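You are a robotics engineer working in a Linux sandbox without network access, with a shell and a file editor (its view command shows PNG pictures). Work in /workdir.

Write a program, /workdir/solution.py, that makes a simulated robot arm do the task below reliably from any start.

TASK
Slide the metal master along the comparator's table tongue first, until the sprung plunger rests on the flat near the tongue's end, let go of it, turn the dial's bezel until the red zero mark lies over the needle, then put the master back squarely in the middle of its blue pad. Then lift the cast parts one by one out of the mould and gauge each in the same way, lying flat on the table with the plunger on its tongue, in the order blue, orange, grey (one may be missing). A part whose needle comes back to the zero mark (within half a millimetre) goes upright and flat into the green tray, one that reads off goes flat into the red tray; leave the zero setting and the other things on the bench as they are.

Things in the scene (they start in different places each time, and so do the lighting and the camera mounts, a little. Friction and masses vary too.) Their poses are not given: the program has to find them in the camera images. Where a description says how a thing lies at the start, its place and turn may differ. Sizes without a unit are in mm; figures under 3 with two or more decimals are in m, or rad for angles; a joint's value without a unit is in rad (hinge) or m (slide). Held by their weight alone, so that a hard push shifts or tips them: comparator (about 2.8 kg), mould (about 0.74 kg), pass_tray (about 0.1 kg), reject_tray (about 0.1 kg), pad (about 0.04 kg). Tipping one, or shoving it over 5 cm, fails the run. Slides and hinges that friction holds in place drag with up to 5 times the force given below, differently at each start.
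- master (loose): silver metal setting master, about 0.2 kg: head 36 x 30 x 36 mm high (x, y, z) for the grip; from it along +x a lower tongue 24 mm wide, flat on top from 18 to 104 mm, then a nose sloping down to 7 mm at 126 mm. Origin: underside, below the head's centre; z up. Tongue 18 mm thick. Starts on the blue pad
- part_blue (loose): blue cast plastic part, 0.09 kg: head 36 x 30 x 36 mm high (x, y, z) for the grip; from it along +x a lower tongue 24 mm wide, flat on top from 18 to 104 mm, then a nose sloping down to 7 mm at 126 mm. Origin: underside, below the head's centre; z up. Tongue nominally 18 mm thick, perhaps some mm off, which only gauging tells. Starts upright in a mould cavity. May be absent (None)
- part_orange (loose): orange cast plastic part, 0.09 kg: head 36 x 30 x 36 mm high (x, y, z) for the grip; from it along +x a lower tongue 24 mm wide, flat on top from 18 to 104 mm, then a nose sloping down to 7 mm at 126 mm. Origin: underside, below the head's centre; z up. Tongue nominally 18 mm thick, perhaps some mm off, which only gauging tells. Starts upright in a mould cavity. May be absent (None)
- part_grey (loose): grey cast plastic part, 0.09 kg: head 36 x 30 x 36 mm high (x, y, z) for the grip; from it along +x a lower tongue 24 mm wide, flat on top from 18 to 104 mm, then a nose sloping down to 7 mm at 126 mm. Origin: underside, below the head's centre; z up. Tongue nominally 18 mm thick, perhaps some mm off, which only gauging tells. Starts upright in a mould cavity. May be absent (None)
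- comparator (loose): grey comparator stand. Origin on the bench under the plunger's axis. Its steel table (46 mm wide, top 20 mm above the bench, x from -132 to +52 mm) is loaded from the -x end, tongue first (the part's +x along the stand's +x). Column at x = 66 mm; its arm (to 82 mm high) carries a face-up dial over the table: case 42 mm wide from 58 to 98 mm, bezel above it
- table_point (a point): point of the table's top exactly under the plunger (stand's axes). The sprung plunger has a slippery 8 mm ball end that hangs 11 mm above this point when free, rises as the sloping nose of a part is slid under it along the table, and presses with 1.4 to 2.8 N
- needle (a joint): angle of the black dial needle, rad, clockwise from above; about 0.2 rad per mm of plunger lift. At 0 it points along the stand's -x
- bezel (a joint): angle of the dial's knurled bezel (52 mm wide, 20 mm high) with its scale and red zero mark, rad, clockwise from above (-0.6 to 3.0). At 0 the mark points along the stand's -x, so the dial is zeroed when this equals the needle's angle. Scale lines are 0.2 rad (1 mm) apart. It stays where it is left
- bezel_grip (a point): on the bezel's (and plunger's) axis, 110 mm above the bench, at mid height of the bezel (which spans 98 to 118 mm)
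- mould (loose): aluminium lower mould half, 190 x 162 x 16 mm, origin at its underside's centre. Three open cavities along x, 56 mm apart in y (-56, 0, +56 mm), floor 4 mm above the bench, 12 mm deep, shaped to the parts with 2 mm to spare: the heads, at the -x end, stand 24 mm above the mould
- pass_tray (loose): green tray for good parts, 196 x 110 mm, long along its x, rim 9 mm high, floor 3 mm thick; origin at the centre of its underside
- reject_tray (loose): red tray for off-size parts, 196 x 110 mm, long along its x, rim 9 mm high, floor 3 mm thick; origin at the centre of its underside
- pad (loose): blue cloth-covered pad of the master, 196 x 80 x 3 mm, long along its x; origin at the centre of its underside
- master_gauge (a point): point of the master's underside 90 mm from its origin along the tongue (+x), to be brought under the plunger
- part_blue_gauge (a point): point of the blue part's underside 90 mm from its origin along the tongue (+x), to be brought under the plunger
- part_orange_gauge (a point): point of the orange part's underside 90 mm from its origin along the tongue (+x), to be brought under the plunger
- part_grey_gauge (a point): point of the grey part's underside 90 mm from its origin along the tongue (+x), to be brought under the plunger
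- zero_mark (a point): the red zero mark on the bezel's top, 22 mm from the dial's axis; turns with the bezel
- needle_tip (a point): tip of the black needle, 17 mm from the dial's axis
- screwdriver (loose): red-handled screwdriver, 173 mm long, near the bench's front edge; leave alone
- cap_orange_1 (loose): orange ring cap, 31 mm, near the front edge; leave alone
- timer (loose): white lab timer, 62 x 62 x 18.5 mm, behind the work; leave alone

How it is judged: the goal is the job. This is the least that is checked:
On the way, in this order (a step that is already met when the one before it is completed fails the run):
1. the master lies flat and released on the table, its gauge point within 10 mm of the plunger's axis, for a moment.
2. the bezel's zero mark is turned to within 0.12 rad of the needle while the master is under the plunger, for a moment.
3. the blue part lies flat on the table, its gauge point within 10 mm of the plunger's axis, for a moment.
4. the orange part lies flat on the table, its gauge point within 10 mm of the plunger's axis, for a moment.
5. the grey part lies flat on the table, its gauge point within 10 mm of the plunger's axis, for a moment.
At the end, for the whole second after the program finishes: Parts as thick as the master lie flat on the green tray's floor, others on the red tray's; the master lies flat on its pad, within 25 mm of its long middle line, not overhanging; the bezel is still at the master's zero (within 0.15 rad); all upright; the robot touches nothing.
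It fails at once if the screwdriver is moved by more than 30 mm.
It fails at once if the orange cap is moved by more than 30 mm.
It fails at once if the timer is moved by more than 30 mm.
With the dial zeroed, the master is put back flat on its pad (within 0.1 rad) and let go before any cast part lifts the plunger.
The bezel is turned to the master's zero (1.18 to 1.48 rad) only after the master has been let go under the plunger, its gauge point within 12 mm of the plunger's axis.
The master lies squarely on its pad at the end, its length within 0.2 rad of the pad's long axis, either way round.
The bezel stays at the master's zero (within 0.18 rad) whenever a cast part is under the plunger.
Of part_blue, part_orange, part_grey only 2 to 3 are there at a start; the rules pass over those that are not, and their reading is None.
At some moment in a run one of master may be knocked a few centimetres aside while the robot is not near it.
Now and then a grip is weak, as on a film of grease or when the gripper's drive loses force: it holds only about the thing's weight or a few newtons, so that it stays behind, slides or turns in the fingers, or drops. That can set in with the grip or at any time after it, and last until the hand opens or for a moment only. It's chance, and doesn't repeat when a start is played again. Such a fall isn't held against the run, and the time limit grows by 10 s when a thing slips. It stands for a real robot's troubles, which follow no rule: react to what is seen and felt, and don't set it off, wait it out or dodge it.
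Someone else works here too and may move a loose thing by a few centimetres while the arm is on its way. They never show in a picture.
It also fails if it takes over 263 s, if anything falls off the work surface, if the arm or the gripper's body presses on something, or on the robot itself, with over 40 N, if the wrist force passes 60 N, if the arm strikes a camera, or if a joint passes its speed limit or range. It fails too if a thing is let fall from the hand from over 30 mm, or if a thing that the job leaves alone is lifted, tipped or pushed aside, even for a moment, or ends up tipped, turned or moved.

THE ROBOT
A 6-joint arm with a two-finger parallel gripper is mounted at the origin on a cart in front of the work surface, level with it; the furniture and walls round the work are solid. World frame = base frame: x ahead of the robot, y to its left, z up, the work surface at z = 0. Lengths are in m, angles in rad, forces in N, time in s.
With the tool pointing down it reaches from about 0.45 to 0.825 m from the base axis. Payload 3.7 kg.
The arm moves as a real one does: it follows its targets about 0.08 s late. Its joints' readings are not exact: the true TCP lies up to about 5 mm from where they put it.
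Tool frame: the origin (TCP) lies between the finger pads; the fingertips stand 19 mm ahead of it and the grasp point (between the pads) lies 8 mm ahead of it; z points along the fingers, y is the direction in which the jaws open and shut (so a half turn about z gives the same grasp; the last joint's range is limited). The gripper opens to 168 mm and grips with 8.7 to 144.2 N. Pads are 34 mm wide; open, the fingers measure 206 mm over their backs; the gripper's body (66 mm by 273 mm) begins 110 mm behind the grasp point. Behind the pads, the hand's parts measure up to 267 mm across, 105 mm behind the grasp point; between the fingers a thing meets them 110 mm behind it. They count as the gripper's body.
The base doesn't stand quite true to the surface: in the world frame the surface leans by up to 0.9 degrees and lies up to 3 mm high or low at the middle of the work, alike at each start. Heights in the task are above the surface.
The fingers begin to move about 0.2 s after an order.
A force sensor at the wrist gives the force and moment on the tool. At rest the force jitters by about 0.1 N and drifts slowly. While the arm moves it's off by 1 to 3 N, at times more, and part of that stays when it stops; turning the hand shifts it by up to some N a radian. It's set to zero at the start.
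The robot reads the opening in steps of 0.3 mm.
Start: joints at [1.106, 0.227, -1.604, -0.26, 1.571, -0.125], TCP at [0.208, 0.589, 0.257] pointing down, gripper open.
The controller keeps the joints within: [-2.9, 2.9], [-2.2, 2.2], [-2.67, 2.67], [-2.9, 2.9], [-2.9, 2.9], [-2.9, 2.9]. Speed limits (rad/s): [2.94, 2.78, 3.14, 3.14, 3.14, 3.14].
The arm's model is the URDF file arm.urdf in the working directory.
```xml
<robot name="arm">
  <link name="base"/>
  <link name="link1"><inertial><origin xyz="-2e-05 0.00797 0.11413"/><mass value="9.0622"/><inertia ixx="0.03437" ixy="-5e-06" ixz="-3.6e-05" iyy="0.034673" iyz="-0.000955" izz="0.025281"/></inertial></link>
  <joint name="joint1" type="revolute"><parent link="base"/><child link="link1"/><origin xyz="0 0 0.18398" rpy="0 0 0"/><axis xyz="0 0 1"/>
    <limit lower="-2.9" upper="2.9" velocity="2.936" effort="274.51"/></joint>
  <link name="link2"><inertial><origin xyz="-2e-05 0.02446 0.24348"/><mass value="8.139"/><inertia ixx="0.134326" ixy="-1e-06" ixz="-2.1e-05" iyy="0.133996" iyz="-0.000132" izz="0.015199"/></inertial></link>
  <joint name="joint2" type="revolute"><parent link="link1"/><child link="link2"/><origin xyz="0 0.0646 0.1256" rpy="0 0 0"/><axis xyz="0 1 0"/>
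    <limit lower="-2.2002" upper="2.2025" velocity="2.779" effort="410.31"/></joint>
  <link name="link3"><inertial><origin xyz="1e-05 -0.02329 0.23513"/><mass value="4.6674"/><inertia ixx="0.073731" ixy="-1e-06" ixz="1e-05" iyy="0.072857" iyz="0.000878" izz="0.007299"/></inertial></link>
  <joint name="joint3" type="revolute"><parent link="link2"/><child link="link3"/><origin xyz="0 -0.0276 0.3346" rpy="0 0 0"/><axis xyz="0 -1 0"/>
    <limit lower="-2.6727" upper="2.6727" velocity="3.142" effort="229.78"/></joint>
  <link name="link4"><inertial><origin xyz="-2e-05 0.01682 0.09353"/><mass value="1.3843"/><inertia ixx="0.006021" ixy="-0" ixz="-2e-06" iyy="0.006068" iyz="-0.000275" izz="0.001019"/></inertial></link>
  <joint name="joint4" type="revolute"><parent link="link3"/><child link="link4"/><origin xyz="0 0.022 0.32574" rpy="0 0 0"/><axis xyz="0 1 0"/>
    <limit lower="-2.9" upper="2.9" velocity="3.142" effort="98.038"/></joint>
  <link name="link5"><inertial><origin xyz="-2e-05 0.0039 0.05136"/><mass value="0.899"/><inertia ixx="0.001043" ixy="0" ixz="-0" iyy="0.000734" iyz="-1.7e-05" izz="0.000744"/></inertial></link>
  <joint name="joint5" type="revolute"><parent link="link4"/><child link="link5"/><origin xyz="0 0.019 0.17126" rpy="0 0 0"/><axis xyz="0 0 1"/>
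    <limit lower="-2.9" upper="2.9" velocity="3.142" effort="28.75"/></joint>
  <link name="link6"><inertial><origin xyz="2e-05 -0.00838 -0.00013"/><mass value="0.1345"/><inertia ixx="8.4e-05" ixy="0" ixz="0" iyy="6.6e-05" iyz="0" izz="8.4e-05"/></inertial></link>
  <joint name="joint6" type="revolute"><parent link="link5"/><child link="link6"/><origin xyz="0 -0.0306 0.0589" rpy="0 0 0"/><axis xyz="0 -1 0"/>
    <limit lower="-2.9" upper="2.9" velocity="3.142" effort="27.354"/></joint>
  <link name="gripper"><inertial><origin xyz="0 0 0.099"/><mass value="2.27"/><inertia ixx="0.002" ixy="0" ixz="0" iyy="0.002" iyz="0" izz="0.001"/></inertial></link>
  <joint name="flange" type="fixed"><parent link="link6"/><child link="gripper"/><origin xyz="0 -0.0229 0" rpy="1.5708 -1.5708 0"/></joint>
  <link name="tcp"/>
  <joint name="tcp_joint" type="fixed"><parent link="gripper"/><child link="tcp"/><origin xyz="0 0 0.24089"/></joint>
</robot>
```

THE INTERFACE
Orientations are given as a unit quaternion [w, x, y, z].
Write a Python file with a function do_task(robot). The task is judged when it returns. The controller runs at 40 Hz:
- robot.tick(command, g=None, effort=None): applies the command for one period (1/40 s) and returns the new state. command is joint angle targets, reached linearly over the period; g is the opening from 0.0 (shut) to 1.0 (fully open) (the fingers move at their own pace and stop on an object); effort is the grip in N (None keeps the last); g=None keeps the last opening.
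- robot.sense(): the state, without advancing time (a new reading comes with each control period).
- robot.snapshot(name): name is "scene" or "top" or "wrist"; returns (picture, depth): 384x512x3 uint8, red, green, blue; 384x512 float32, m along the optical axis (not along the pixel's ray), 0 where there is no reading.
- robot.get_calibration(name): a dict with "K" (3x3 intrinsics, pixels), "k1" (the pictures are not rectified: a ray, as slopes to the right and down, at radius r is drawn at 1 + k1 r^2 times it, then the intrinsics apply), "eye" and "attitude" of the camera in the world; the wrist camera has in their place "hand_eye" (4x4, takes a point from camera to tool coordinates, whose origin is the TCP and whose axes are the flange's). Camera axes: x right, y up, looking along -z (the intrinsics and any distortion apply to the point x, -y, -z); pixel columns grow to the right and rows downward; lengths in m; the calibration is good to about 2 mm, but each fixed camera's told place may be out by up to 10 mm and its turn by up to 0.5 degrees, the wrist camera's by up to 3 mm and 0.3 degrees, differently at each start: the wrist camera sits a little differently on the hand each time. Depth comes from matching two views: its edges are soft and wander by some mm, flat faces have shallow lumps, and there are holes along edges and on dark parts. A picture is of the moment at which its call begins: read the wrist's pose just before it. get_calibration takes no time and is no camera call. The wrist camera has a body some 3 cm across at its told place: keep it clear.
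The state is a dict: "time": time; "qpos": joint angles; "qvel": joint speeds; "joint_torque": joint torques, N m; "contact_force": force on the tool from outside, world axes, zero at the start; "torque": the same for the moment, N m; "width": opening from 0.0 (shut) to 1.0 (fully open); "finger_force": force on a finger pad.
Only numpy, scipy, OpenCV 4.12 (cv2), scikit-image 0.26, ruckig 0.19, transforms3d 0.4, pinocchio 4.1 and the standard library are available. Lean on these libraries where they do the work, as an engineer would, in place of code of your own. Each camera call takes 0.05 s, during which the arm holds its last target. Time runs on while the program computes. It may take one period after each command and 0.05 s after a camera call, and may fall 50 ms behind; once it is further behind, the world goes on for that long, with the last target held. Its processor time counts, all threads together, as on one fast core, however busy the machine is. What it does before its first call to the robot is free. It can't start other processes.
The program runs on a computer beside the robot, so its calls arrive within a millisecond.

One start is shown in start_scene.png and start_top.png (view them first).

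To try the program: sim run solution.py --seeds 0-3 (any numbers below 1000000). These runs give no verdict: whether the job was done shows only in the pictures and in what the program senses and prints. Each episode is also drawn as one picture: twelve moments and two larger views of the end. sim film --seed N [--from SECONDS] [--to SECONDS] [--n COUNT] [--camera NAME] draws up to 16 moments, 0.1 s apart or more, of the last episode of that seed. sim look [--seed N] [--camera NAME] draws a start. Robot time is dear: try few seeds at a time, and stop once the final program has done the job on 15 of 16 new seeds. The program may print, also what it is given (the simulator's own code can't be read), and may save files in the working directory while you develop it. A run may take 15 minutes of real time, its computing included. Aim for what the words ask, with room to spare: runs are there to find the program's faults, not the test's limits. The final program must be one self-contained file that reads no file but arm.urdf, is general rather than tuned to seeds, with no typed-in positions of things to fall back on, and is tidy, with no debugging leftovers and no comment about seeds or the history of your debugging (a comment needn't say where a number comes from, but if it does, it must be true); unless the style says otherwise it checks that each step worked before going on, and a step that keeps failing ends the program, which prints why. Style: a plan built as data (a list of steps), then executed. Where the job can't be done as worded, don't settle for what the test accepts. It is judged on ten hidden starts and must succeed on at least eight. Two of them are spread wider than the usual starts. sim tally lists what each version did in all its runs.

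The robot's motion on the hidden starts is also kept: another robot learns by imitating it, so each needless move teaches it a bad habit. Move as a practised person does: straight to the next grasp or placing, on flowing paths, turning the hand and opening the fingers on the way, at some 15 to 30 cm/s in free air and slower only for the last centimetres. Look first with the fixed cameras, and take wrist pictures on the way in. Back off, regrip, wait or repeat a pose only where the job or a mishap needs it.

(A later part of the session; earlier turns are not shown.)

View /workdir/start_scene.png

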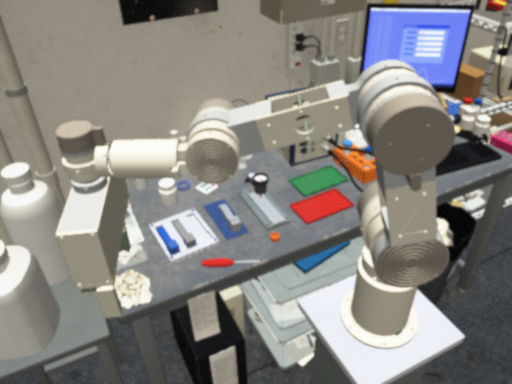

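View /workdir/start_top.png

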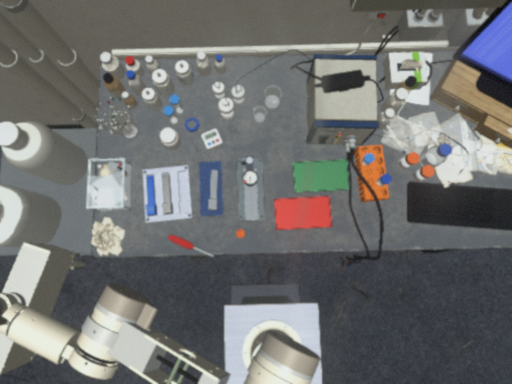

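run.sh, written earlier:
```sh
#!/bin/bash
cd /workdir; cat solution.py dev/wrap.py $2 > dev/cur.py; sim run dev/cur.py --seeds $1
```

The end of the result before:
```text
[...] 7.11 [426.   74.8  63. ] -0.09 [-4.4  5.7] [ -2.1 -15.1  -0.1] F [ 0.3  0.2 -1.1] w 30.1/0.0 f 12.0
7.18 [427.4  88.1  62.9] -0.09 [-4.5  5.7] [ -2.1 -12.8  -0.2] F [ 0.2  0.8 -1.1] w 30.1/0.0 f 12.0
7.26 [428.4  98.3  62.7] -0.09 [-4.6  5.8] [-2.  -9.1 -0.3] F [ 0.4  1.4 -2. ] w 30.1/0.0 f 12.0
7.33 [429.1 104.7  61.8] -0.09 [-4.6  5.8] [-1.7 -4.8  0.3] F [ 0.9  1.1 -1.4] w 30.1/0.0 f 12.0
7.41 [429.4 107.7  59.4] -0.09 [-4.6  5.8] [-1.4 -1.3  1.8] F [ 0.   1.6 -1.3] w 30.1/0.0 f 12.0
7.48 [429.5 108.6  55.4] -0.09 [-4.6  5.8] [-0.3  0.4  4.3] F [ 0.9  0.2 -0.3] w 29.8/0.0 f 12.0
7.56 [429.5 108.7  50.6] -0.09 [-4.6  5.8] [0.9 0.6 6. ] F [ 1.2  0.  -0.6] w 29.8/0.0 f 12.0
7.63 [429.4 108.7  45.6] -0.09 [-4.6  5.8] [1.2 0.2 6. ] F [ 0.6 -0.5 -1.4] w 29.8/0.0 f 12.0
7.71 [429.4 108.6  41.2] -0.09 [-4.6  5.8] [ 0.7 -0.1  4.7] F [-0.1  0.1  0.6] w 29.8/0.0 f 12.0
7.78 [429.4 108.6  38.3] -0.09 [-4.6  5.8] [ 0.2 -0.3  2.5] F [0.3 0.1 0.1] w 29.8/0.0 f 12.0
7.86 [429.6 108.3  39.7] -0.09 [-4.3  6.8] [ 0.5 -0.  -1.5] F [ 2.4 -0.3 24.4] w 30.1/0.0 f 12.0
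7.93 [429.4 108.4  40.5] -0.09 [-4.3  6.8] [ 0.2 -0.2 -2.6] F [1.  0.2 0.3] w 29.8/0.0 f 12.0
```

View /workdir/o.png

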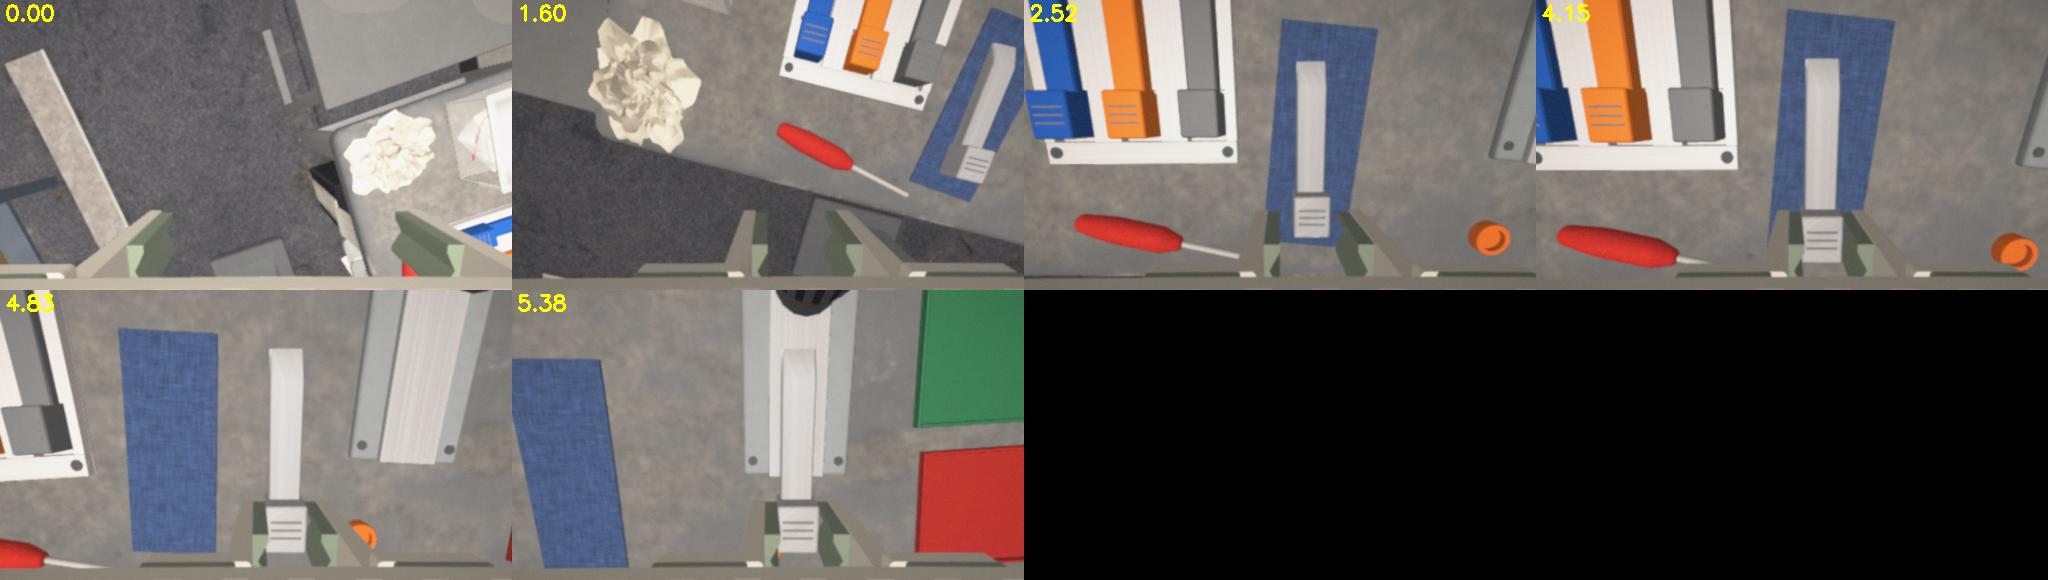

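```bash
cd /workdir; cat > dev/id.py <<'E'
import sys;sys.path.insert(0,'.')
from solution import *
import pickle,solution;sys.modules["program"]=solution
np.set_printoptions(precision=4,suppress=True,linewidth=200)
def grid_log(log,t1):
    t=np.array([l[-1]['time'] for l in log]);qc=np.array([l[0] for l in log]);qm=np.array([l[-1]['qpos'] for l in log]);v=np.array([l[-1]['qvel'] for l in log]);tau=np.array([l[-1]['joint_torque'] for l in log])
    k=np.round(t/DT).astype(int);n=min(k[-1],int(t1/DT));C=np.zeros((n,6));Q=np.full((n,6),np.nan);V=Q.copy();Tq=Q.copy();C[:]=qc[0]
    for i,kk in enumerate(k):
        if kk<n:C[kk:]=qc[i];Q[kk]=qm[i];V[kk]=v[i];Tq[kk]=tau[i]
    return C,Q,V,Tq
L=[grid_log(pickle.load(open('data/p1.pkl','rb'))[1],11),grid_log(pickle.load(open('data/r_3343_973.pkl','rb'))['log'],5.9)]
rows=[[] for _ in range(6)]
for C,Q,V,Tq in L:
    for i in range(6,len(C)-1):
        if np.isfinite(Q[i-1:i+2]).all():
            a=(V[i+1]-V[i-1])/2/DT;f=pin.rnea(MODEL,DATA,Q[i],V[i],a)-pin.rnea(MODEL,DATA,Q[i],0*a,0*a);f2=Tq[i]-pin.rnea(MODEL,DATA,Q[i],0*a,0*a)
            for j in range(6):rows[j].append([f[j],f2[j],V[i,j],np.tanh(V[i,j]/.01),1,*(C[i-l,j]-Q[i,j] for l in range(6))])
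for j in range(4):
    R=np.array(rows[j]);print(j,np.diag(pin.crba(MODEL,DATA,L[1][1][150]))[j])
    for t in (0,1):
        c=np.linalg.lstsq(R[:,2:],R[:,t])[0];print('  ',c,c[3:].sum(),(c[3:]*np.arange(6)).sum()/c[3:].sum()*DT,np.std(R[:,2:]@c-R[:,t]),np.std(R[:,t]))
E
python dev/id.py
```

```text
0 1.1110257244956792
   [  -13.1622    -0.0923     0.0793   765.9447 -1240.9136   726.161     -9.7263  -107.001     46.4834] 180.94834700811336 -0.0018454392230160617 0.42309427625221435 0.996900805218877
   [ -186.2443     2.1056     0.9582  5978.4313 -8176.3581  5464.4309  -307.9174 -1221.2717   235.4001] 1972.7149830876438 -0.023816606096954733 2.477004118188874 10.188448818977589
1 1.7080263653983803
   [  -20.7093    -0.4584    -0.3235   695.4587 -1076.9828   820.9062    48.6059   -28.6931   -58.713 ] 400.5818990072194 0.018866924031404518 1.020730834528938 2.482042860769444
   [ -242.7085     1.9305    -3.4567  7644.577  -9833.8365  7027.4065   602.0127 -2210.0419   974.7723] 4204.889945356871 0.012251855249835493 5.324573587478037 30.09393772751129
2 1.516210847029826
   [ -40.4023   -0.4663   -0.242   -88.5222  902.2869 -172.0874  -76.3308  -45.8564 -107.3269] 412.1632221338965 -0.023712703578946743 0.912315804633234 1.3986952687040455
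   [ -103.4408     1.8676    -0.6516  1060.9578   491.5073   136.3916   281.2317 -1001.6031   534.6374] 1503.1227644174942 0.004569823260855387 1.6287176052508276 6.202043958436371
3 0.24623583269092453
   [  1.9368  -0.0914  -0.0012 -67.1557  76.9024  77.8085 -40.946  218.6998 -50.4713] 214.8376579994451 0.08519503287364788 0.2448139135913895 0.47706702933130674
   [ -11.5593    1.0051   -0.123    40.7202  375.5824 -166.8291  -19.3165   52.6355  100.6224] 383.4148750116274 0.04548783499576704 0.3997330959766424 1.273960945241846
```

```bash
cd /workdir; cat >> dev/id.py <<'E'
from scipy.optimize import least_squares
from scipy.signal import lfilter
print('fit')
def sim(p,C,Ms,q0):
    kp,kd,lag,al,fr=np.exp(p[:4]),np.exp(p[4:8]),p[8],p[9],p[10:14];n=5;h=DT/n
    t=np.arange(len(C))*DT;tt=np.arange(len(C)*n)*h
    R=np.stack([np.interp(tt-p[14],t,C[:,j]) for j in range(4)],1)
    a=h/(lag+h);R=lfilter([a],[1,a-1],R-R[0],axis=0)+R[0];Rv=np.gradient(R,h,axis=0)
    q=R[0].copy();v=np.zeros(4);out=[]
    for i in range(len(tt)):
        if i%n==0:out.append(q.copy());A=np.linalg.inv(Ms[i//n]+np.diag(h*kd+np.abs(p[15:19])))
        v=v+h*A@(kp*(R[i]-q)+kd*(al*Rv[i]-v)-fr*np.tanh(v/.02));q=q+h*v
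    return np.array(out)
def full(q):
    m=pin.crba(MODEL,DATA,q);return (np.triu(m)+np.triu(m,1).T)[:4,:4]
S=[(C,Q,[full(c) for c in C]) for C,Q,V,T in L]
def res(p):
    r=[]
    for C,Q,Ms in S:
        e=sim(p,C,Ms,Q)-Q[:,:4];e-=np.nanmean(e,0);r.append(np.nan_to_num(e).ravel()*1e3)
    return np.concatenate(r)
p0=np.r_[np.log([1000,1000,1000,400,60,60,60,20]),.03,.9,1,1,1,.5,.03,.5,.5,.5,.2]
o=least_squares(res,p0,x_scale=np.r_[np.ones(8),.02,.3,np.ones(4),.02,np.ones(4)],max_nfev=25);p=o.x
print(np.exp(p[:8]),p[8:],np.std(o.fun.reshape(-1,4),0))
E
OMP_NUM_THREADS=1 python dev/id.py | sed -n '/fit/,$p'
```

```text
fit
[2618.8441 7880.4489 3356.9734 1879.036   184.6358  508.3744  192.6282   98.6677] [ 0.0675  1.1696  0.9848  1.9261  3.9483  1.3929  0.0166  7.3966 28.4653  5.8171  1.8132] [0.7857 1.1972 0.6845 0.6131]
```

```bash
cd /workdir; PYTHONPATH=dev python - <<'E'
from ed import Ed
with Ed() as rep:
    rep('''TURN_RADIUS = 0.17 ''','''SERVO_YIELD = 0.0035               # s^2: how far the arm falls behind for its acceleration
TURN_RADIUS = 0.17 ''')
    rep('''BUMP_FORCE, TOUCH_FORCE, GIVE_FORCE = 20.0, 9.0, 2.5''','''BUMP_FORCE, TOUCH_FORCE, GIVE_FORCE, LANDED_FORCE = 22.0, 10.0, 3.0, 1.5''')
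    rep.between('class Arm:','def plan_route','''class Arm:
    """Streams moves to the robot, watching the wrist force and the grip."""

    def __init__(self, robot):
        self.robot, self.state = robot, robot.sense()
        self.q = np.array(self.state["qpos"])
        self.goal = to_vector(hand_pose(self.q))
        self.moves, self.clock, self.lead = [], 0.0, np.zeros(6)
        self.opening, self.effort = self.width, GRIP_FORCE
        self.grasped = None                # the opening at which something is being held
        self.rest_force = np.zeros(3)
        self.feel()

    @property
    def pose(self):
        return hand_pose(np.array(self.state["qpos"]))

    @property
    def width(self):
        return self.state["width"] * STROKE

    @property
    def time_left(self):
        return max((move.end - self.clock for move in self.moves), default=0.0)

    def command(self, time):
        return self.goal - sum(move.still_to_go(time) for move in self.moves)

    def add(self, move, delay=0.0):
        move.start += self.clock + delay
        self.moves.append(move)
        self.goal = self.goal + move.shift

    def glide(self, pose, pace, delay=0.0):
        self.add(Move(to_vector(pose) - self.goal, pace), delay)

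    def feel(self, limit=BUMP_FORCE, give=None, sink=0.0):
        """Set the force that counts as a bump, the world axes along which the hand gives way to a
        push, and how far it may creep down to find the ground."""
        self.force_limit, self.give, self.sink = limit, give, sink

    def tick(self):
        self.clock += DT
        self.moves = [move for move in self.moves if move.end > self.clock]
        now, soon, later = (self.command(self.clock + ahead * DT) for ahead in range(3))
        self.lead += 0.25 * (SERVO_YIELD * (now - 2 * soon + later) / DT ** 2 - self.lead)
        q = solve_joints(from_vector(now + self.lead), self.q)
        if q is None:
            self.stop_at(hand_pose(self.q))
            raise Mishap("the way leads out of the arm's reach")
        self.q = q
        self.state = self.robot.tick(q, self.opening / STROKE, self.effort)
        self.react(self.state["contact_force"] - self.rest_force)

    def react(self, force):
        if self.give is not None:
            push = force * self.give
            self.goal[:3] += push * max(1 - GIVE_FORCE / (norm(push) + 1e-9), 0) * 0.008 * MM
        elif norm(force) < 5:
            self.rest_force += force * 1.5 * DT
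        if self.sink > 0:
            self.goal[2] -= 0.12 * MM
            self.sink = 0.0 if force[2] > LANDED_FORCE else self.sink - 0.12 * MM
        if norm(force) > self.force_limit:
            self.stop_at(self.pose)
            self.add(Move(np.r_[force / norm(force) * 3 * MM, 0, 0, 0], FREE))
            self.feel(np.inf)
            self.run()
            raise Mishap(f"the hand met something with {norm(force):.0f} N")
        if self.grasped and self.width < self.grasped - 4 * MM:
            self.grasped = None
            raise Mishap("the fingers lost their hold")

    def stop_at(self, pose):
        self.moves, self.goal, self.lead = [], to_vector(pose), np.zeros(6)

    def brake(self):
        here = self.command(self.clock)
        stop = Move((self.command(self.clock + DT) - here) / DT * 0.12, FREE)
        stop.duration, stop.curve = 0.24, 1 - np.linspace(1, 0, 41) ** 2
        self.moves, self.goal = [], here
        self.feel()
        self.add(stop)
        self.run()

    def wait(self, seconds):
        for _ in range(round(seconds / DT)):
            self.tick()

    def run(self, leaving=0.0):
        """Carry on until only so many seconds of the moves are left."""
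        while self.time_left > leaving:
            self.tick()

    def close(self, width, effort):
        """Grip something of a known width."""
        self.opening, self.effort = 0.0, effort
        self.feel(give=(1, 1, 0))
        for _ in range(40):
            before = self.width
            self.tick()
            firm = abs(self.width - before) < 0.4 * MM and self.state["finger_force"] > 0.7 * effort
            if firm or self.width < width - 8 * MM:
                break
        if not firm or not -6 * MM < self.width - width < 3 * MM:
            raise Mishap(f"the fingers closed to {self.width / MM:.0f} mm with {self.state['finger_force']:.0f} N")
        self.grasped = self.width

    def release(self, opening):
        self.grasped, self.opening = None, opening
        for _ in range(40):
            self.tick()
            if self.width > opening - 2 * MM:
                break
        self.feel()


''')
    rep.between('    def descend(self','    # Handling','''    def descend(self, pose, limit=TOUCH_FORCE, give=None):
        """Line up over a pose and come down to it along its vertical."""
        arm = self.arm
        height = (inv(pose) @ from_vector(arm.goal))[2, 3]
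        arm.glide(pose @ frame(z=height), FREE)
        arm.glide(pose, FINE if height < 60 * MM else SLIDE, delay=max(arm.time_left - 0.35, 0))
        arm.feel(limit, give)

    def land(self, pose, leaving=0.1):
        """Lower the held part to just over a pose, and leave it creeping down to touch."""
        self.descend(self.holding(pose @ frame(z=LANDING)), BUMP_FORCE, give=(0, 0, 1))
        self.arm.run(leaving)
        self.arm.feel(give=(0, 0, 1), sink=2.5 * LANDING)

''')
    rep('''HEADROOM = 12 * MM                 # kept over everything while travelling
''','''HEADROOM = 12 * MM                 # kept over everything while travelling
LANDING = 1.2 * MM                 # the last of a descent, made by touch
''')
    rep('''            self.descend(grasp(), TOUCH_FORCE)
            arm.run(leaving=0.1)
        arm.feel(give=(1, 1, 0))
''','''            self.descend(grasp())
            arm.run(leaving=0.15)
''')
    rep('''            self.descend(self.holding(self.entry()), BUMP_FORCE, give=(0, 0, 1))
            arm.run(leaving=0.25)
        arm.feel(12.0, give=(0, 0, 1))
        arm.glide(self.holding(self.on_table(0)), SLIDE)
''','''            self.land(self.entry(), leaving=0.15)
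        else:
            arm.feel(give=(0, 0, 1))
        lift = (inv(self.holding(self.on_table(0))) @ from_vector(arm.goal))[2, 3]
        arm.glide(self.holding(self.on_table(0, lift)), SLIDE)
''')
    rep('''            self.descend(self.over_bezel(yaw, -15 * MM), TOUCH_FORCE)
            arm.run(leaving=0.2)
            arm.feel(give=(1, 1, 0))
''','''            self.descend(self.over_bezel(yaw, -15 * MM))
            arm.run(leaving=0.25)
''')
    rep('''        self.descend(self.holding(scene.poses[home] @ place), 12.0, give=(0, 0, 1))
        arm.run(leaving=0.1)
        self.let_go()
''','''        self.land(scene.poses[home] @ place)
        arm.wait(0.15)
        self.let_go()
        scene.holders[name] = home
''')
    rep('''        self.descend(target, BUMP_FORCE, give=(0, 0, 1))
        arm.run()
        arm.wait(0.2)
''','''        self.land(target @ self.in_hand)
        arm.wait(0.4)
''')
    rep('scene.in_mould.discard(name)','scene.holders.pop(name, None)')
    rep('''        self.in_mould = set()
''','')
    rep('''                self.poses[name] = pose
                self.in_mould.add(name)
        if len(self.in_mould) < 2:''','''                self.poses[name], self.holders[name] = pose, "mould"
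        if len(self.holders) < 2:''')
    rep('''        self.survey_mould(overhead)
''','''        self.holders = {}                  # what each part lies in or on, and moves with
        self.sighted = set()               # things that the wrist camera has seen
        self.survey_mould(overhead)
''')
    rep.between('''        if name in self.in_mould and''','    def accept_part','''        if name in PARTS:
            if name in self.holders:
                self.track(view, self.holders[name])
            return (self.accept_part(view, name, self.poses[name])
                    or self.accept_part(view, name, self.poses[name], 60 * MM, 0.5))
        old = self.poses[name]
        pose, agreement = fit_edges(view, FACES[name], view.on_bench(old))
        if agreement < 0.8:
            pose, agreement = locate_fixture(view, FACES[name], old, 60 * MM, 0.3)
        if agreement < 0.65:
            return False
        self.poses[name] = pose
        self.sighted.add(name)
        for part in (part for part, holder in self.holders.items() if holder == name):
            self.poses[part] = pose @ inv(old) @ self.poses[part]
            self.accept_part(view, part, self.poses[part])
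        return True

''')
    rep('''        self.poses[name], self.thickness[name] = pose, thickness
''','''        self.poses[name], self.thickness[name] = pose, thickness
        self.sighted.add(name)
''')
    rep('''        if watch and across.duration > 1.3:''','''        if watch and across.duration > 1.3 and (self.held or watch not in self.scene.sighted):''')
E
sed -i "s/sorted(sc.in_mould)/sorted(sc.holders)/" dev/sv.py; sed -i "s/r.ev.append((r.last\['time'\],('choose',n,g)))/pass/" dev/wrap.py;  time dev/run.sh 0
```

```text
seed 0: ran (12.92 s, 0.39 s of it while the program computed)
  peaks (forces smoothed over 0.04 s; joint_speed as a share of its limit): {'wrist_N': 26.49, 'joint_speed': 0.26}
  printed:
      6.92 gauge master: the hand met something with 24 N
      8.79 gauge master: the hand met something with 27 N
      9.74 gauge master: the hand met something with 28 N
     10.69 gauge master: the hand met something with 27 N
     11.62 gauge master: the hand met something with 26 N
     11.62 stopping: gauge master failed 5 times
    log 3343_973
    {'master': 18.1, 'blue': 18.0, 'orange': 18.0, 'grey': 18.0}
seed 0 drawn, picture: /workdir/pics/film_36_0.png
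1 run

real	0m26.107s
user	0m0.043s
sys	0m0.017s
```

```bash
cd /workdir; python dev/lg.py 3343_973 2.9 3.9 3;python dev/lg.py 3343_973 5.4 7.1 1; python dev/lg.py 3343_973 8.3 8.9 1
```

```text
2.97 [401.2 198.   71. ] 0.01 [-4.8  5.7] [-1.5  1.4  4. ] F [ 0.6 -0.2  1. ] w 44.1/44.0 f 0.0
3.04 [401.7 197.9  66.4] 0.01 [-4.8  5.7] [-0.5  1.1  5.5] F [ 0.1 -0.5  0.6] w 44.1/44.0 f 0.0
3.12 [401.9 197.8  61. ] 0.01 [-4.8  5.7] [0.7 1.  6.4] F [ 1.3 -0.4  0.4] w 44.1/44.0 f 0.0
3.19 [401.9 197.7  55.3] 0.01 [-4.8  5.7] [0.8 0.7 6.3] F [ 0.6 -0.9  0.4] w 44.1/44.0 f 0.0
3.27 [401.9 197.7  49.9] 0.01 [-4.8  5.7] [0.3 0.6 5.4] F [ 0.6 -0.5  0.3] w 44.1/44.0 f 0.0
3.34 [401.9 197.7  45.5] 0.01 [-4.8  5.7] [-0.1  0.5  4. ] F [ 0.5 -0.9 -0.6] w 44.1/44.0 f 0.0
3.42 [401.9 197.7  42.5] 0.01 [-4.8  5.7] [-0.6  0.3  1.9] F [-0.1 -0.5 -0.5] w 44.1/44.0 f 0.0
3.49 [401.9 197.6  40.9] 0.01 [-4.8  5.7] [-0.9  0.1  0.1] F [ 0.2 -0.1 -1. ] w 44.1/0.0 f 0.0
3.57 [401.9 197.6  40.2] 0.01 [-4.8  5.7] [-0.8  0.1 -0.6] F [ 0.2 -0.5 -0.7] w 44.1/0.0 f 0.0
3.64 [401.9 197.6  39.9] 0.01 [-4.8  5.7] [-0.2  0.1 -0.1] F [ 0.2 -0.6 -0.5] w 44.1/0.0 f 0.0
3.72 [401.9 197.6  39.8] 0.01 [-4.8  5.7] [0.2 0.2 0.3] F [ 0.4 -0.3 -0.1] w 40.6/0.0 f 0.0
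3.79 [401.9 197.6  39.8] 0.01 [-4.8  5.7] [0.3 0.1 0.4] F [ 0.8 -2.4 -0.4] w 30.7/0.0 f 0.0
3.87 [401.9 197.6  39.9] 0.01 [-4.8  5.7] [0.3 0.1 0.3] F [ 0.5 -0.2 -0.4] w 29.8/0.0 f 60.0
5.42 [417.9  -0.9  72.5] -0.09 [-4.1  3.5] [-1.4  3.7 -0.3] F [ 0.1 -2.  -2.4] w 29.8/0.0 f 60.0
5.44 [418.1  -2.1  72.6] -0.09 [-4.   3.4] [-1.1  2.7 -0.1] F [ 0.3 -2.3 -1.3] w 29.8/0.0 f 60.0
5.47 [418.2  -3.1  72.7] -0.09 [-4.   3.4] [-0.9  1.8  0. ] F [ 0.3 -2.2 -1.5] w 29.8/0.0 f 60.0
5.54 [418.4  -3.8  72.6] -0.09 [-4.   3.2] [-0.3 -0.4  0.4] F [ 0.8 -2.2 -1.4] w 29.8/0.0 f 60.0
5.57 [418.6  -4.4  72.5] -0.09 [-4.  3.] [-0.4 -0.1  0.5] F [ 0.5 -1.4 -1.4] w 29.8/0.0 f 60.0
5.59 [418.7  -4.8  72.4] -0.09 [-4.   2.8] [-0.5  0.3  0.6] F [ 0.3 -0.5 -1.3] w 29.8/0.0 f 60.0
5.62 [418.8  -5.1  72.1] -0.10 [-4.   2.6] [-0.6  0.6  0.7] F [ 0.3 -0.4 -1.3] w 29.8/0.0 f 60.0
5.64 [419.   -5.3  71.7] -0.10 [-4.1  2.4] [-0.7  0.9  0.9] F [ 0.  -0.3 -1.9] w 29.8/0.0 f 60.0
5.67 [419.   -5.5  71.2] -0.10 [-4.1  2.3] [-0.7  1.   1.2] F [ 0.4 -0.3 -1.5] w 29.8/0.0 f 60.0
5.69 [419.1  -5.6  70.6] -0.10 [-4.1  2.1] [-0.6  1.   1.6] F [ 0.2 -0.4 -1.4] w 29.8/0.0 f 60.0
5.72 [419.2  -5.7  70. ] -0.10 [-4.1  2. ] [-0.3  1.   2.1] F [ 0.5 -0.7 -1.3] w 29.8/0.0 f 60.0
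5.74 [419.3  -5.8  69.2] -0.10 [-4.1  1.9] [-0.   0.9  2.5] F [ 0.6 -0.6 -1. ] w 29.8/0.0 f 60.0
5.77 [419.3  -5.8  68.4] -0.10 [-4.1  1.9] [0.3 0.8 3. ] F [ 0.6 -0.6 -1.3] w 29.8/0.0 f 60.0
5.79 [419.3  -5.8  67.5] -0.10 [-4.1  1.9] [0.7 0.7 3.4] F [ 0.9 -0.9 -0.7] w 29.8/0.0 f 60.0
5.82 [419.3  -5.9  66.6] -0.10 [-4.1  1.8] [1.  0.6 3.6] F [ 1.  -0.6 -0.8] w 29.8/0.0 f 60.0
5.84 [419.3  -5.9  65.7] -0.10 [-4.1  1.8] [1.1 0.5 3.7] F [ 1.2 -0.8 -1.1] w 29.8/0.0 f 60.0
5.87 [419.3  -5.9  64.9] -0.10 [-4.1  1.8] [1.1 0.5 3.5] F [ 1.  -0.9 -1. ] w 29.8/0.0 f 60.0
5.89 [419.3  -5.9  64.1] -0.10 [-4.1  1.8] [0.9 0.5 3.2] F [ 0.7 -1.1 -1. ] w 29.8/0.0 f 60.0
5.92 [419.3  -5.9  63.4] -0.10 [-4.1  1.8] [0.6 0.4 2.7] F [ 0.9 -0.8 -1.3] w 29.8/0.0 f 60.0
5.94 [419.3  -6.   62.8] -0.10 [-4.1  1.8] [0.3 0.4 2.1] F [ 0.9 -0.6 -1.7] w 29.8/0.0 f 60.0
5.97 [419.3  -6.   62.3] -0.10 [-4.1  1.8] [0.  0.4 1.5] F [ 0.9 -0.7 -1.5] w 29.8/0.0 f 60.0
5.99 [419.5  -6.   61.9] -0.10 [-4.1  1.8] [-0.4  0.4  0.9] F [ 0.7 -0.1 -2.1] w 29.8/0.0 f 60.0
6.02 [419.6  -6.   61.5] -0.10 [-4.1  1.8] [-0.8  0.4  0.5] F [ 0.1 -0.2 -2.2] w 29.8/0.0 f 60.0
6.04 [419.9  -6.   61.2] -0.10 [-4.1  1.8] [-1.2  0.5  0.1] F [ 0.2 -0.5 -2.3] w 29.8/0.0 f 60.0
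6.07 [420.3  -6.1  60.9] -0.10 [-4.1  1.8] [-1.5  0.5 -0.1] F [-0.1 -0.2 -2.2] w 29.8/0.0 f 60.0
6.09 [420.9  -6.1  60.6] -0.10 [-4.1  1.8] [-2.   0.5 -0.2] F [ 0.9 -0.4 -1.5] w 29.8/0.0 f 60.0
6.12 [421.7  -6.2  60.4] -0.10 [-4.1  1.8] [-2.7  0.5 -0.4] F [-0.2 -0.3 -2.1] w 29.8/0.0 f 60.0
6.14 [422.7  -6.3  60.2] -0.10 [-4.1  1.8] [-3.5  0.6 -0.5] F [-0.8 -0.1 -2. ] w 29.8/0.0 f 60.0
6.17 [423.9  -6.5  60.1] -0.10 [-4.1  1.8] [-4.2  0.6 -0.5] F [-1.4 -0.2 -0.5] w 29.8/0.0 f 60.0
6.19 [425.5  -6.6  59.9] -0.10 [-4.1  1.8] [-4.8  0.6 -0.3] F [-1.1 -0.4 -0.9] w 29.8/0.0 f 60.0
6.22 [427.2  -6.8  59.8] -0.10 [-4.1  1.8] [-5.4  0.6 -0.1] F [-0.7 -1.  -1.6] w 29.8/0.0 f 60.0
6.24 [429.2  -7.   59.6] -0.10 [-4.1  1.8] [-6.   0.5  0.2] F [-1.2 -0.5 -1.6] w 29.8/0.0 f 60.0
6.27 [431.5  -7.2  59.5] -0.10 [-4.1  1.8] [-6.5  0.4  0.4] F [-1.5 -0.8 -1.9] w 29.8/0.0 f 60.0
6.29 [433.9  -7.5  59.4] -0.10 [-4.1  1.8] [-6.9  0.3  0.7] F [-1.3 -1.1 -1.3] w 29.8/0.0 f 60.0
6.32 [436.5  -7.7  59.2] -0.10 [-4.1  1.8] [-7.1  0.3  1. ] F [-1.3 -1.  -1.1] w 29.8/0.0 f 60.0
6.34 [439.3  -8.   59.1] -0.10 [-4.1  1.8] [-7.4  0.2  1.2] F [-0.5 -0.8 -0.9] w 29.8/0.0 f 60.0
6.37 [442.2  -8.3  59. ] -0.10 [-4.1  1.8] [-7.6  0.2  1.3] F [-0.3 -0.9 -1.3] w 29.8/0.0 f 60.0
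6.39 [445.2  -8.6  58.8] -0.10 [-4.1  1.8] [-7.9  0.3  1.3] F [-0.  -0.7 -1.4] w 29.8/0.0 f 60.0
6.42 [448.3  -9.   58.7] -0.10 [-4.1  1.8] [-8.2  0.3  1.2] F [-0.8 -0.3 -1.9] w 29.8/0.0 f 60.0
6.44 [451.4  -9.3  58.6] -0.10 [-4.1  1.8] [-8.5  0.4  1.1] F [-0.2 -0.4 -2. ] w 29.8/0.0 f 60.0
6.47 [454.5  -9.6  58.5] -0.10 [-4.1  1.8] [-8.5  0.4  1.1] F [-2.6 -0.5 11.9] w 29.8/0.0 f 60.0
6.49 [457.6  -9.9  58.4] -0.10 [-4.1  1.8] [-8.3  0.3  1.2] F [-1.9 -0.2  7.8] w 29.8/0.0 f 60.0
6.52 [460.7 -10.2  58.5] -0.10 [-4.1  1.8] [-8.   0.3  1.1] F [-3.7 -0.7 12.3] w 29.8/0.0 f 60.0
6.54 [463.7 -10.5  58.5] -0.10 [-4.1  1.8] [-7.7  0.3  1.1] F [-3.9 -0.6 15.8] w 29.8/0.0 f 60.0
6.57 [466.6 -10.8  58.7] -0.10 [-4.1  1.8] [-7.4  0.2  1. ] F [-4.4 -0.6 15.9] w 29.8/0.0 f 60.0
6.59 [469.4 -11.1  58.8] -0.10 [-4.1  1.8] [-7.   0.2  0.8] F [-6.3  0.3 21.1] w 29.8/0.0 f 60.0
6.62 [462.4 -10.9  59.8] -0.10 [-5.  -2.4] [ 3.1 -0.3 -0.1] F [-4.7  0.6 18.9] w 29.8/0.0 f 60.0
6.64 [462.3 -10.9  60. ] -0.10 [-5.  -2.4] [ 5.4 -0.6 -0.3] F [ 2.8 -0.4 19.8] w 29.8/0.0 f 60.0
6.67 [462.2 -10.9  60.2] -0.10 [-5.  -2.4] [ 6.  -0.7 -0.5] F [-3.4  0.8 36.7] w 29.8/0.0 f 60.0
6.69 [462.2 -10.9  60.4] -0.10 [-5.  -2.4] [ 5.6 -0.7 -0.7] F [ 7.1 -1.5 15. ] w 29.8/0.0 f 60.0
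6.72 [462.1 -10.9  60.7] -0.10 [-5.  -2.4] [ 4.5 -0.5 -1.1] F [ 3.6 -1.3 10.5] w 29.8/0.0 f 60.0
6.74 [462.  -10.9  61.1] -0.10 [-5.  -2.4] [ 3.2 -0.3 -1.3] F [ 0.5 -0.7  0.3] w 29.8/0.0 f 60.0
6.77 [461.9 -10.8  61.4] -0.10 [-5.  -2.4] [ 2.  -0.1 -1.6] F [-1.2 -0.5 -4.1] w 29.8/0.0 f 60.0
6.79 [461.8 -10.8  61.6] -0.10 [-5.  -2.4] [ 1.2  0.1 -1.7] F [-1.4 -0.4 -4.3] w 29.8/0.0 f 60.0
6.82 [461.8 -10.8  61.8] -0.10 [-5.  -2.4] [ 0.7  0.2 -1.6] F [-1.1 -0.4 -4.2] w 29.8/0.0 f 60.0
6.84 [461.7 -10.8  62. ] -0.10 [-5.  -2.4] [ 0.5  0.2 -1.3] F [-0.7 -0.4 -3.6] w 29.8/0.0 f 60.0
6.87 [461.7 -10.8  62.2] -0.10 [-5.  -2.4] [ 0.6  0.2 -1. ] F [-1.  -0.2 -3.1] w 29.8/0.0 f 60.0
6.89 [461.6 -10.8  62.3] -0.10 [-5.  -2.4] [ 0.6  0.2 -0.6] F [-1.  -0.3 -2.8] w 29.8/0.0 f 60.0
6.92 [461.6 -10.8  62.3] -0.10 [-5.  -2.4] [ 0.7  0.2 -0.3] F [-1.3 -0.2 -3.1] w 29.8/0.0 f 60.0
6.94 [461.6 -10.8  62.4] -0.10 [-5.  -2.4] [ 0.7  0.2 -0.1] F [-1.  -0.1 -3.2] w 29.8/0.0 f 60.0
6.97 [461.6 -10.8  62.4] -0.10 [-5.  -2.4] [0.7 0.2 0. ] F [-0.8 -0.3 -3.4] w 29.8/0.0 f 60.0
6.99 [461.6 -10.8  62.4] -0.10 [-5.  -2.4] [0.6 0.2 0.1] F [-0.2 -0.2 -3.3] w 29.8/0.0 f 60.0
7.02 [461.6 -10.8  62.4] -0.10 [-5.  -2.4] [0.6 0.1 0.2] F [-0.2 -0.3 -3.5] w 29.8/0.0 f 60.0
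7.04 [461.6 -10.8  62.5] -0.10 [-5.  -2.4] [0.5 0.1 0.1] F [-0.1 -0.3 -3.4] w 29.8/0.0 f 60.0
7.07 [461.6 -10.8  62.5] -0.10 [-5.  -2.4] [0.5 0.1 0.1] F [-0.2 -0.4 -3.5] w 29.8/0.0 f 60.0
7.09 [461.6 -10.8  62.5] -0.10 [-5.  -2.4] [ 0.4  0.1 -0. ] F [-0.3 -0.2 -3.6] w 29.8/0.0 f 60.0
8.32 [479.7  79.   45.1] -0.10 [-4.8  5.7] [ 0.8 -0.4  4.9] F [ 0.7 -0.7 -1. ] w 29.8/0.0 f 12.0
8.34 [479.7  79.   43.8] -0.10 [-4.8  5.7] [ 0.8 -0.5  4.5] F [ 0.6 -0.9 -0.6] w 29.8/0.0 f 12.0
8.37 [479.7  79.   42.6] -0.10 [-4.8  5.7] [ 0.6 -0.5  4. ] F [ 0.4 -1.2 -1.8] w 29.8/0.0 f 12.0
8.39 [479.7  79.   41.6] -0.10 [-4.8  5.7] [ 0.4 -0.5  3.4] F [ 0.5 -0.7 -1.4] w 29.8/0.0 f 12.0
8.42 [479.7  79.   40.7] -0.10 [-4.8  5.7] [ 0.1 -0.5  2.7] F [ 0.2 -0.6 -1.9] w 29.8/0.0 f 12.0
8.44 [479.7  79.1  39.9] -0.10 [-4.8  5.7] [-0.1 -0.5  2. ] F [-1.5 -1.5  2.4] w 29.8/0.0 f 12.0
8.47 [479.7  79.1  39.3] -0.10 [-4.8  5.7] [ 0.3 -0.6  1.9] F [-5.7 -0.5 24.3] w 29.8/0.0 f 12.0
8.49 [480.   78.5  41.3] -0.10 [-4.8  6.1] [ 0.6  0.  -0.6] F [-4.7 -0.  25. ] w 29.8/0.0 f 12.0
8.52 [479.9  78.5  41.5] -0.10 [-4.8  6.1] [ 0.8  0.  -1.3] F [-0.  -0.3 23.7] w 29.8/0.0 f 12.0
8.54 [479.9  78.5  41.7] -0.10 [-4.8  6.1] [ 0.8 -0.  -1.7] F [ 0.1  0.4 22.7] w 29.8/0.0 f 12.0
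8.57 [479.8  78.5  42. ] -0.10 [-4.8  6.1] [ 0.8 -0.1 -1.9] F [ 3.6 -0.5  6.4] w 29.8/0.0 f 12.0
8.59 [479.8  78.5  42.3] -0.10 [-4.8  6.1] [ 0.4 -0.1 -2.2] F [ 0.8 -0.5 -0.5] w 29.8/0.0 f 12.0
8.62 [479.7  78.5  42.7] -0.10 [-4.8  6.1] [ 0.1 -0.1 -2.4] F [ 0.6 -1.  -1.1] w 29.8/0.0 f 12.0
8.64 [479.6  78.5  43. ] -0.10 [-4.8  6.1] [ 0.  -0.1 -2.3] F [ 0.2 -1.  -2.4] w 29.8/0.0 f 12.0
8.67 [479.6  78.5  43.2] -0.10 [-4.8  6.1] [-0.  -0.1 -2.1] F [ 0.3 -0.8 -2.1] w 29.8/0.0 f 12.0
8.69 [479.5  78.5  43.4] -0.10 [-4.8  6.1] [-0.  -0.1 -1.9] F [ 0.2 -0.6 -1.9] w 29.8/0.0 f 12.0
8.72 [479.5  78.5  43.6] -0.10 [-4.8  6.1] [ 0.  -0.1 -1.5] F [ 0.4 -0.6 -1.3] w 29.8/0.0 f 12.0
8.74 [479.5  78.5  43.8] -0.10 [-4.8  6.1] [ 0.1 -0.1 -1.2] F [ 0.6 -0.6 -1.4] w 29.8/0.0 f 12.0
8.77 [479.4  78.5  43.9] -0.10 [-4.8  6.1] [ 0.2 -0.1 -0.8] F [ 0.9 -0.5 -1.6] w 29.8/0.0 f 12.0
8.79 [479.4  78.5  43.9] -0.10 [-4.8  6.1] [ 0.3 -0.1 -0.5] F [ 0.7 -0.5 -1.4] w 29.8/0.0 f 12.0
8.82 [479.4  78.5  44. ] -0.10 [-4.8  6.1] [ 0.4 -0.1 -0.2] F [ 0.4 -0.4 -1.7] w 29.8/0.0 f 12.0
8.84 [479.4  78.5  44. ] -0.10 [-4.8  6.1] [ 0.4 -0.1  0.1] F [ 0.4 -0.4 -1.4] w 29.8/0.0 f 12.0
8.87 [479.4  78.5  44. ] -0.10 [-4.8  6.1] [ 0.4 -0.1  0.2] F [ 0.4 -0.4 -1.5] w 29.8/0.0 f 12.0
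8.89 [479.4  78.5  44.1] -0.10 [-4.8  6.1] [ 0.4 -0.1  0.2] F [ 0.5 -0.5 -1.4] w 29.8/0.0 f 12.0
```

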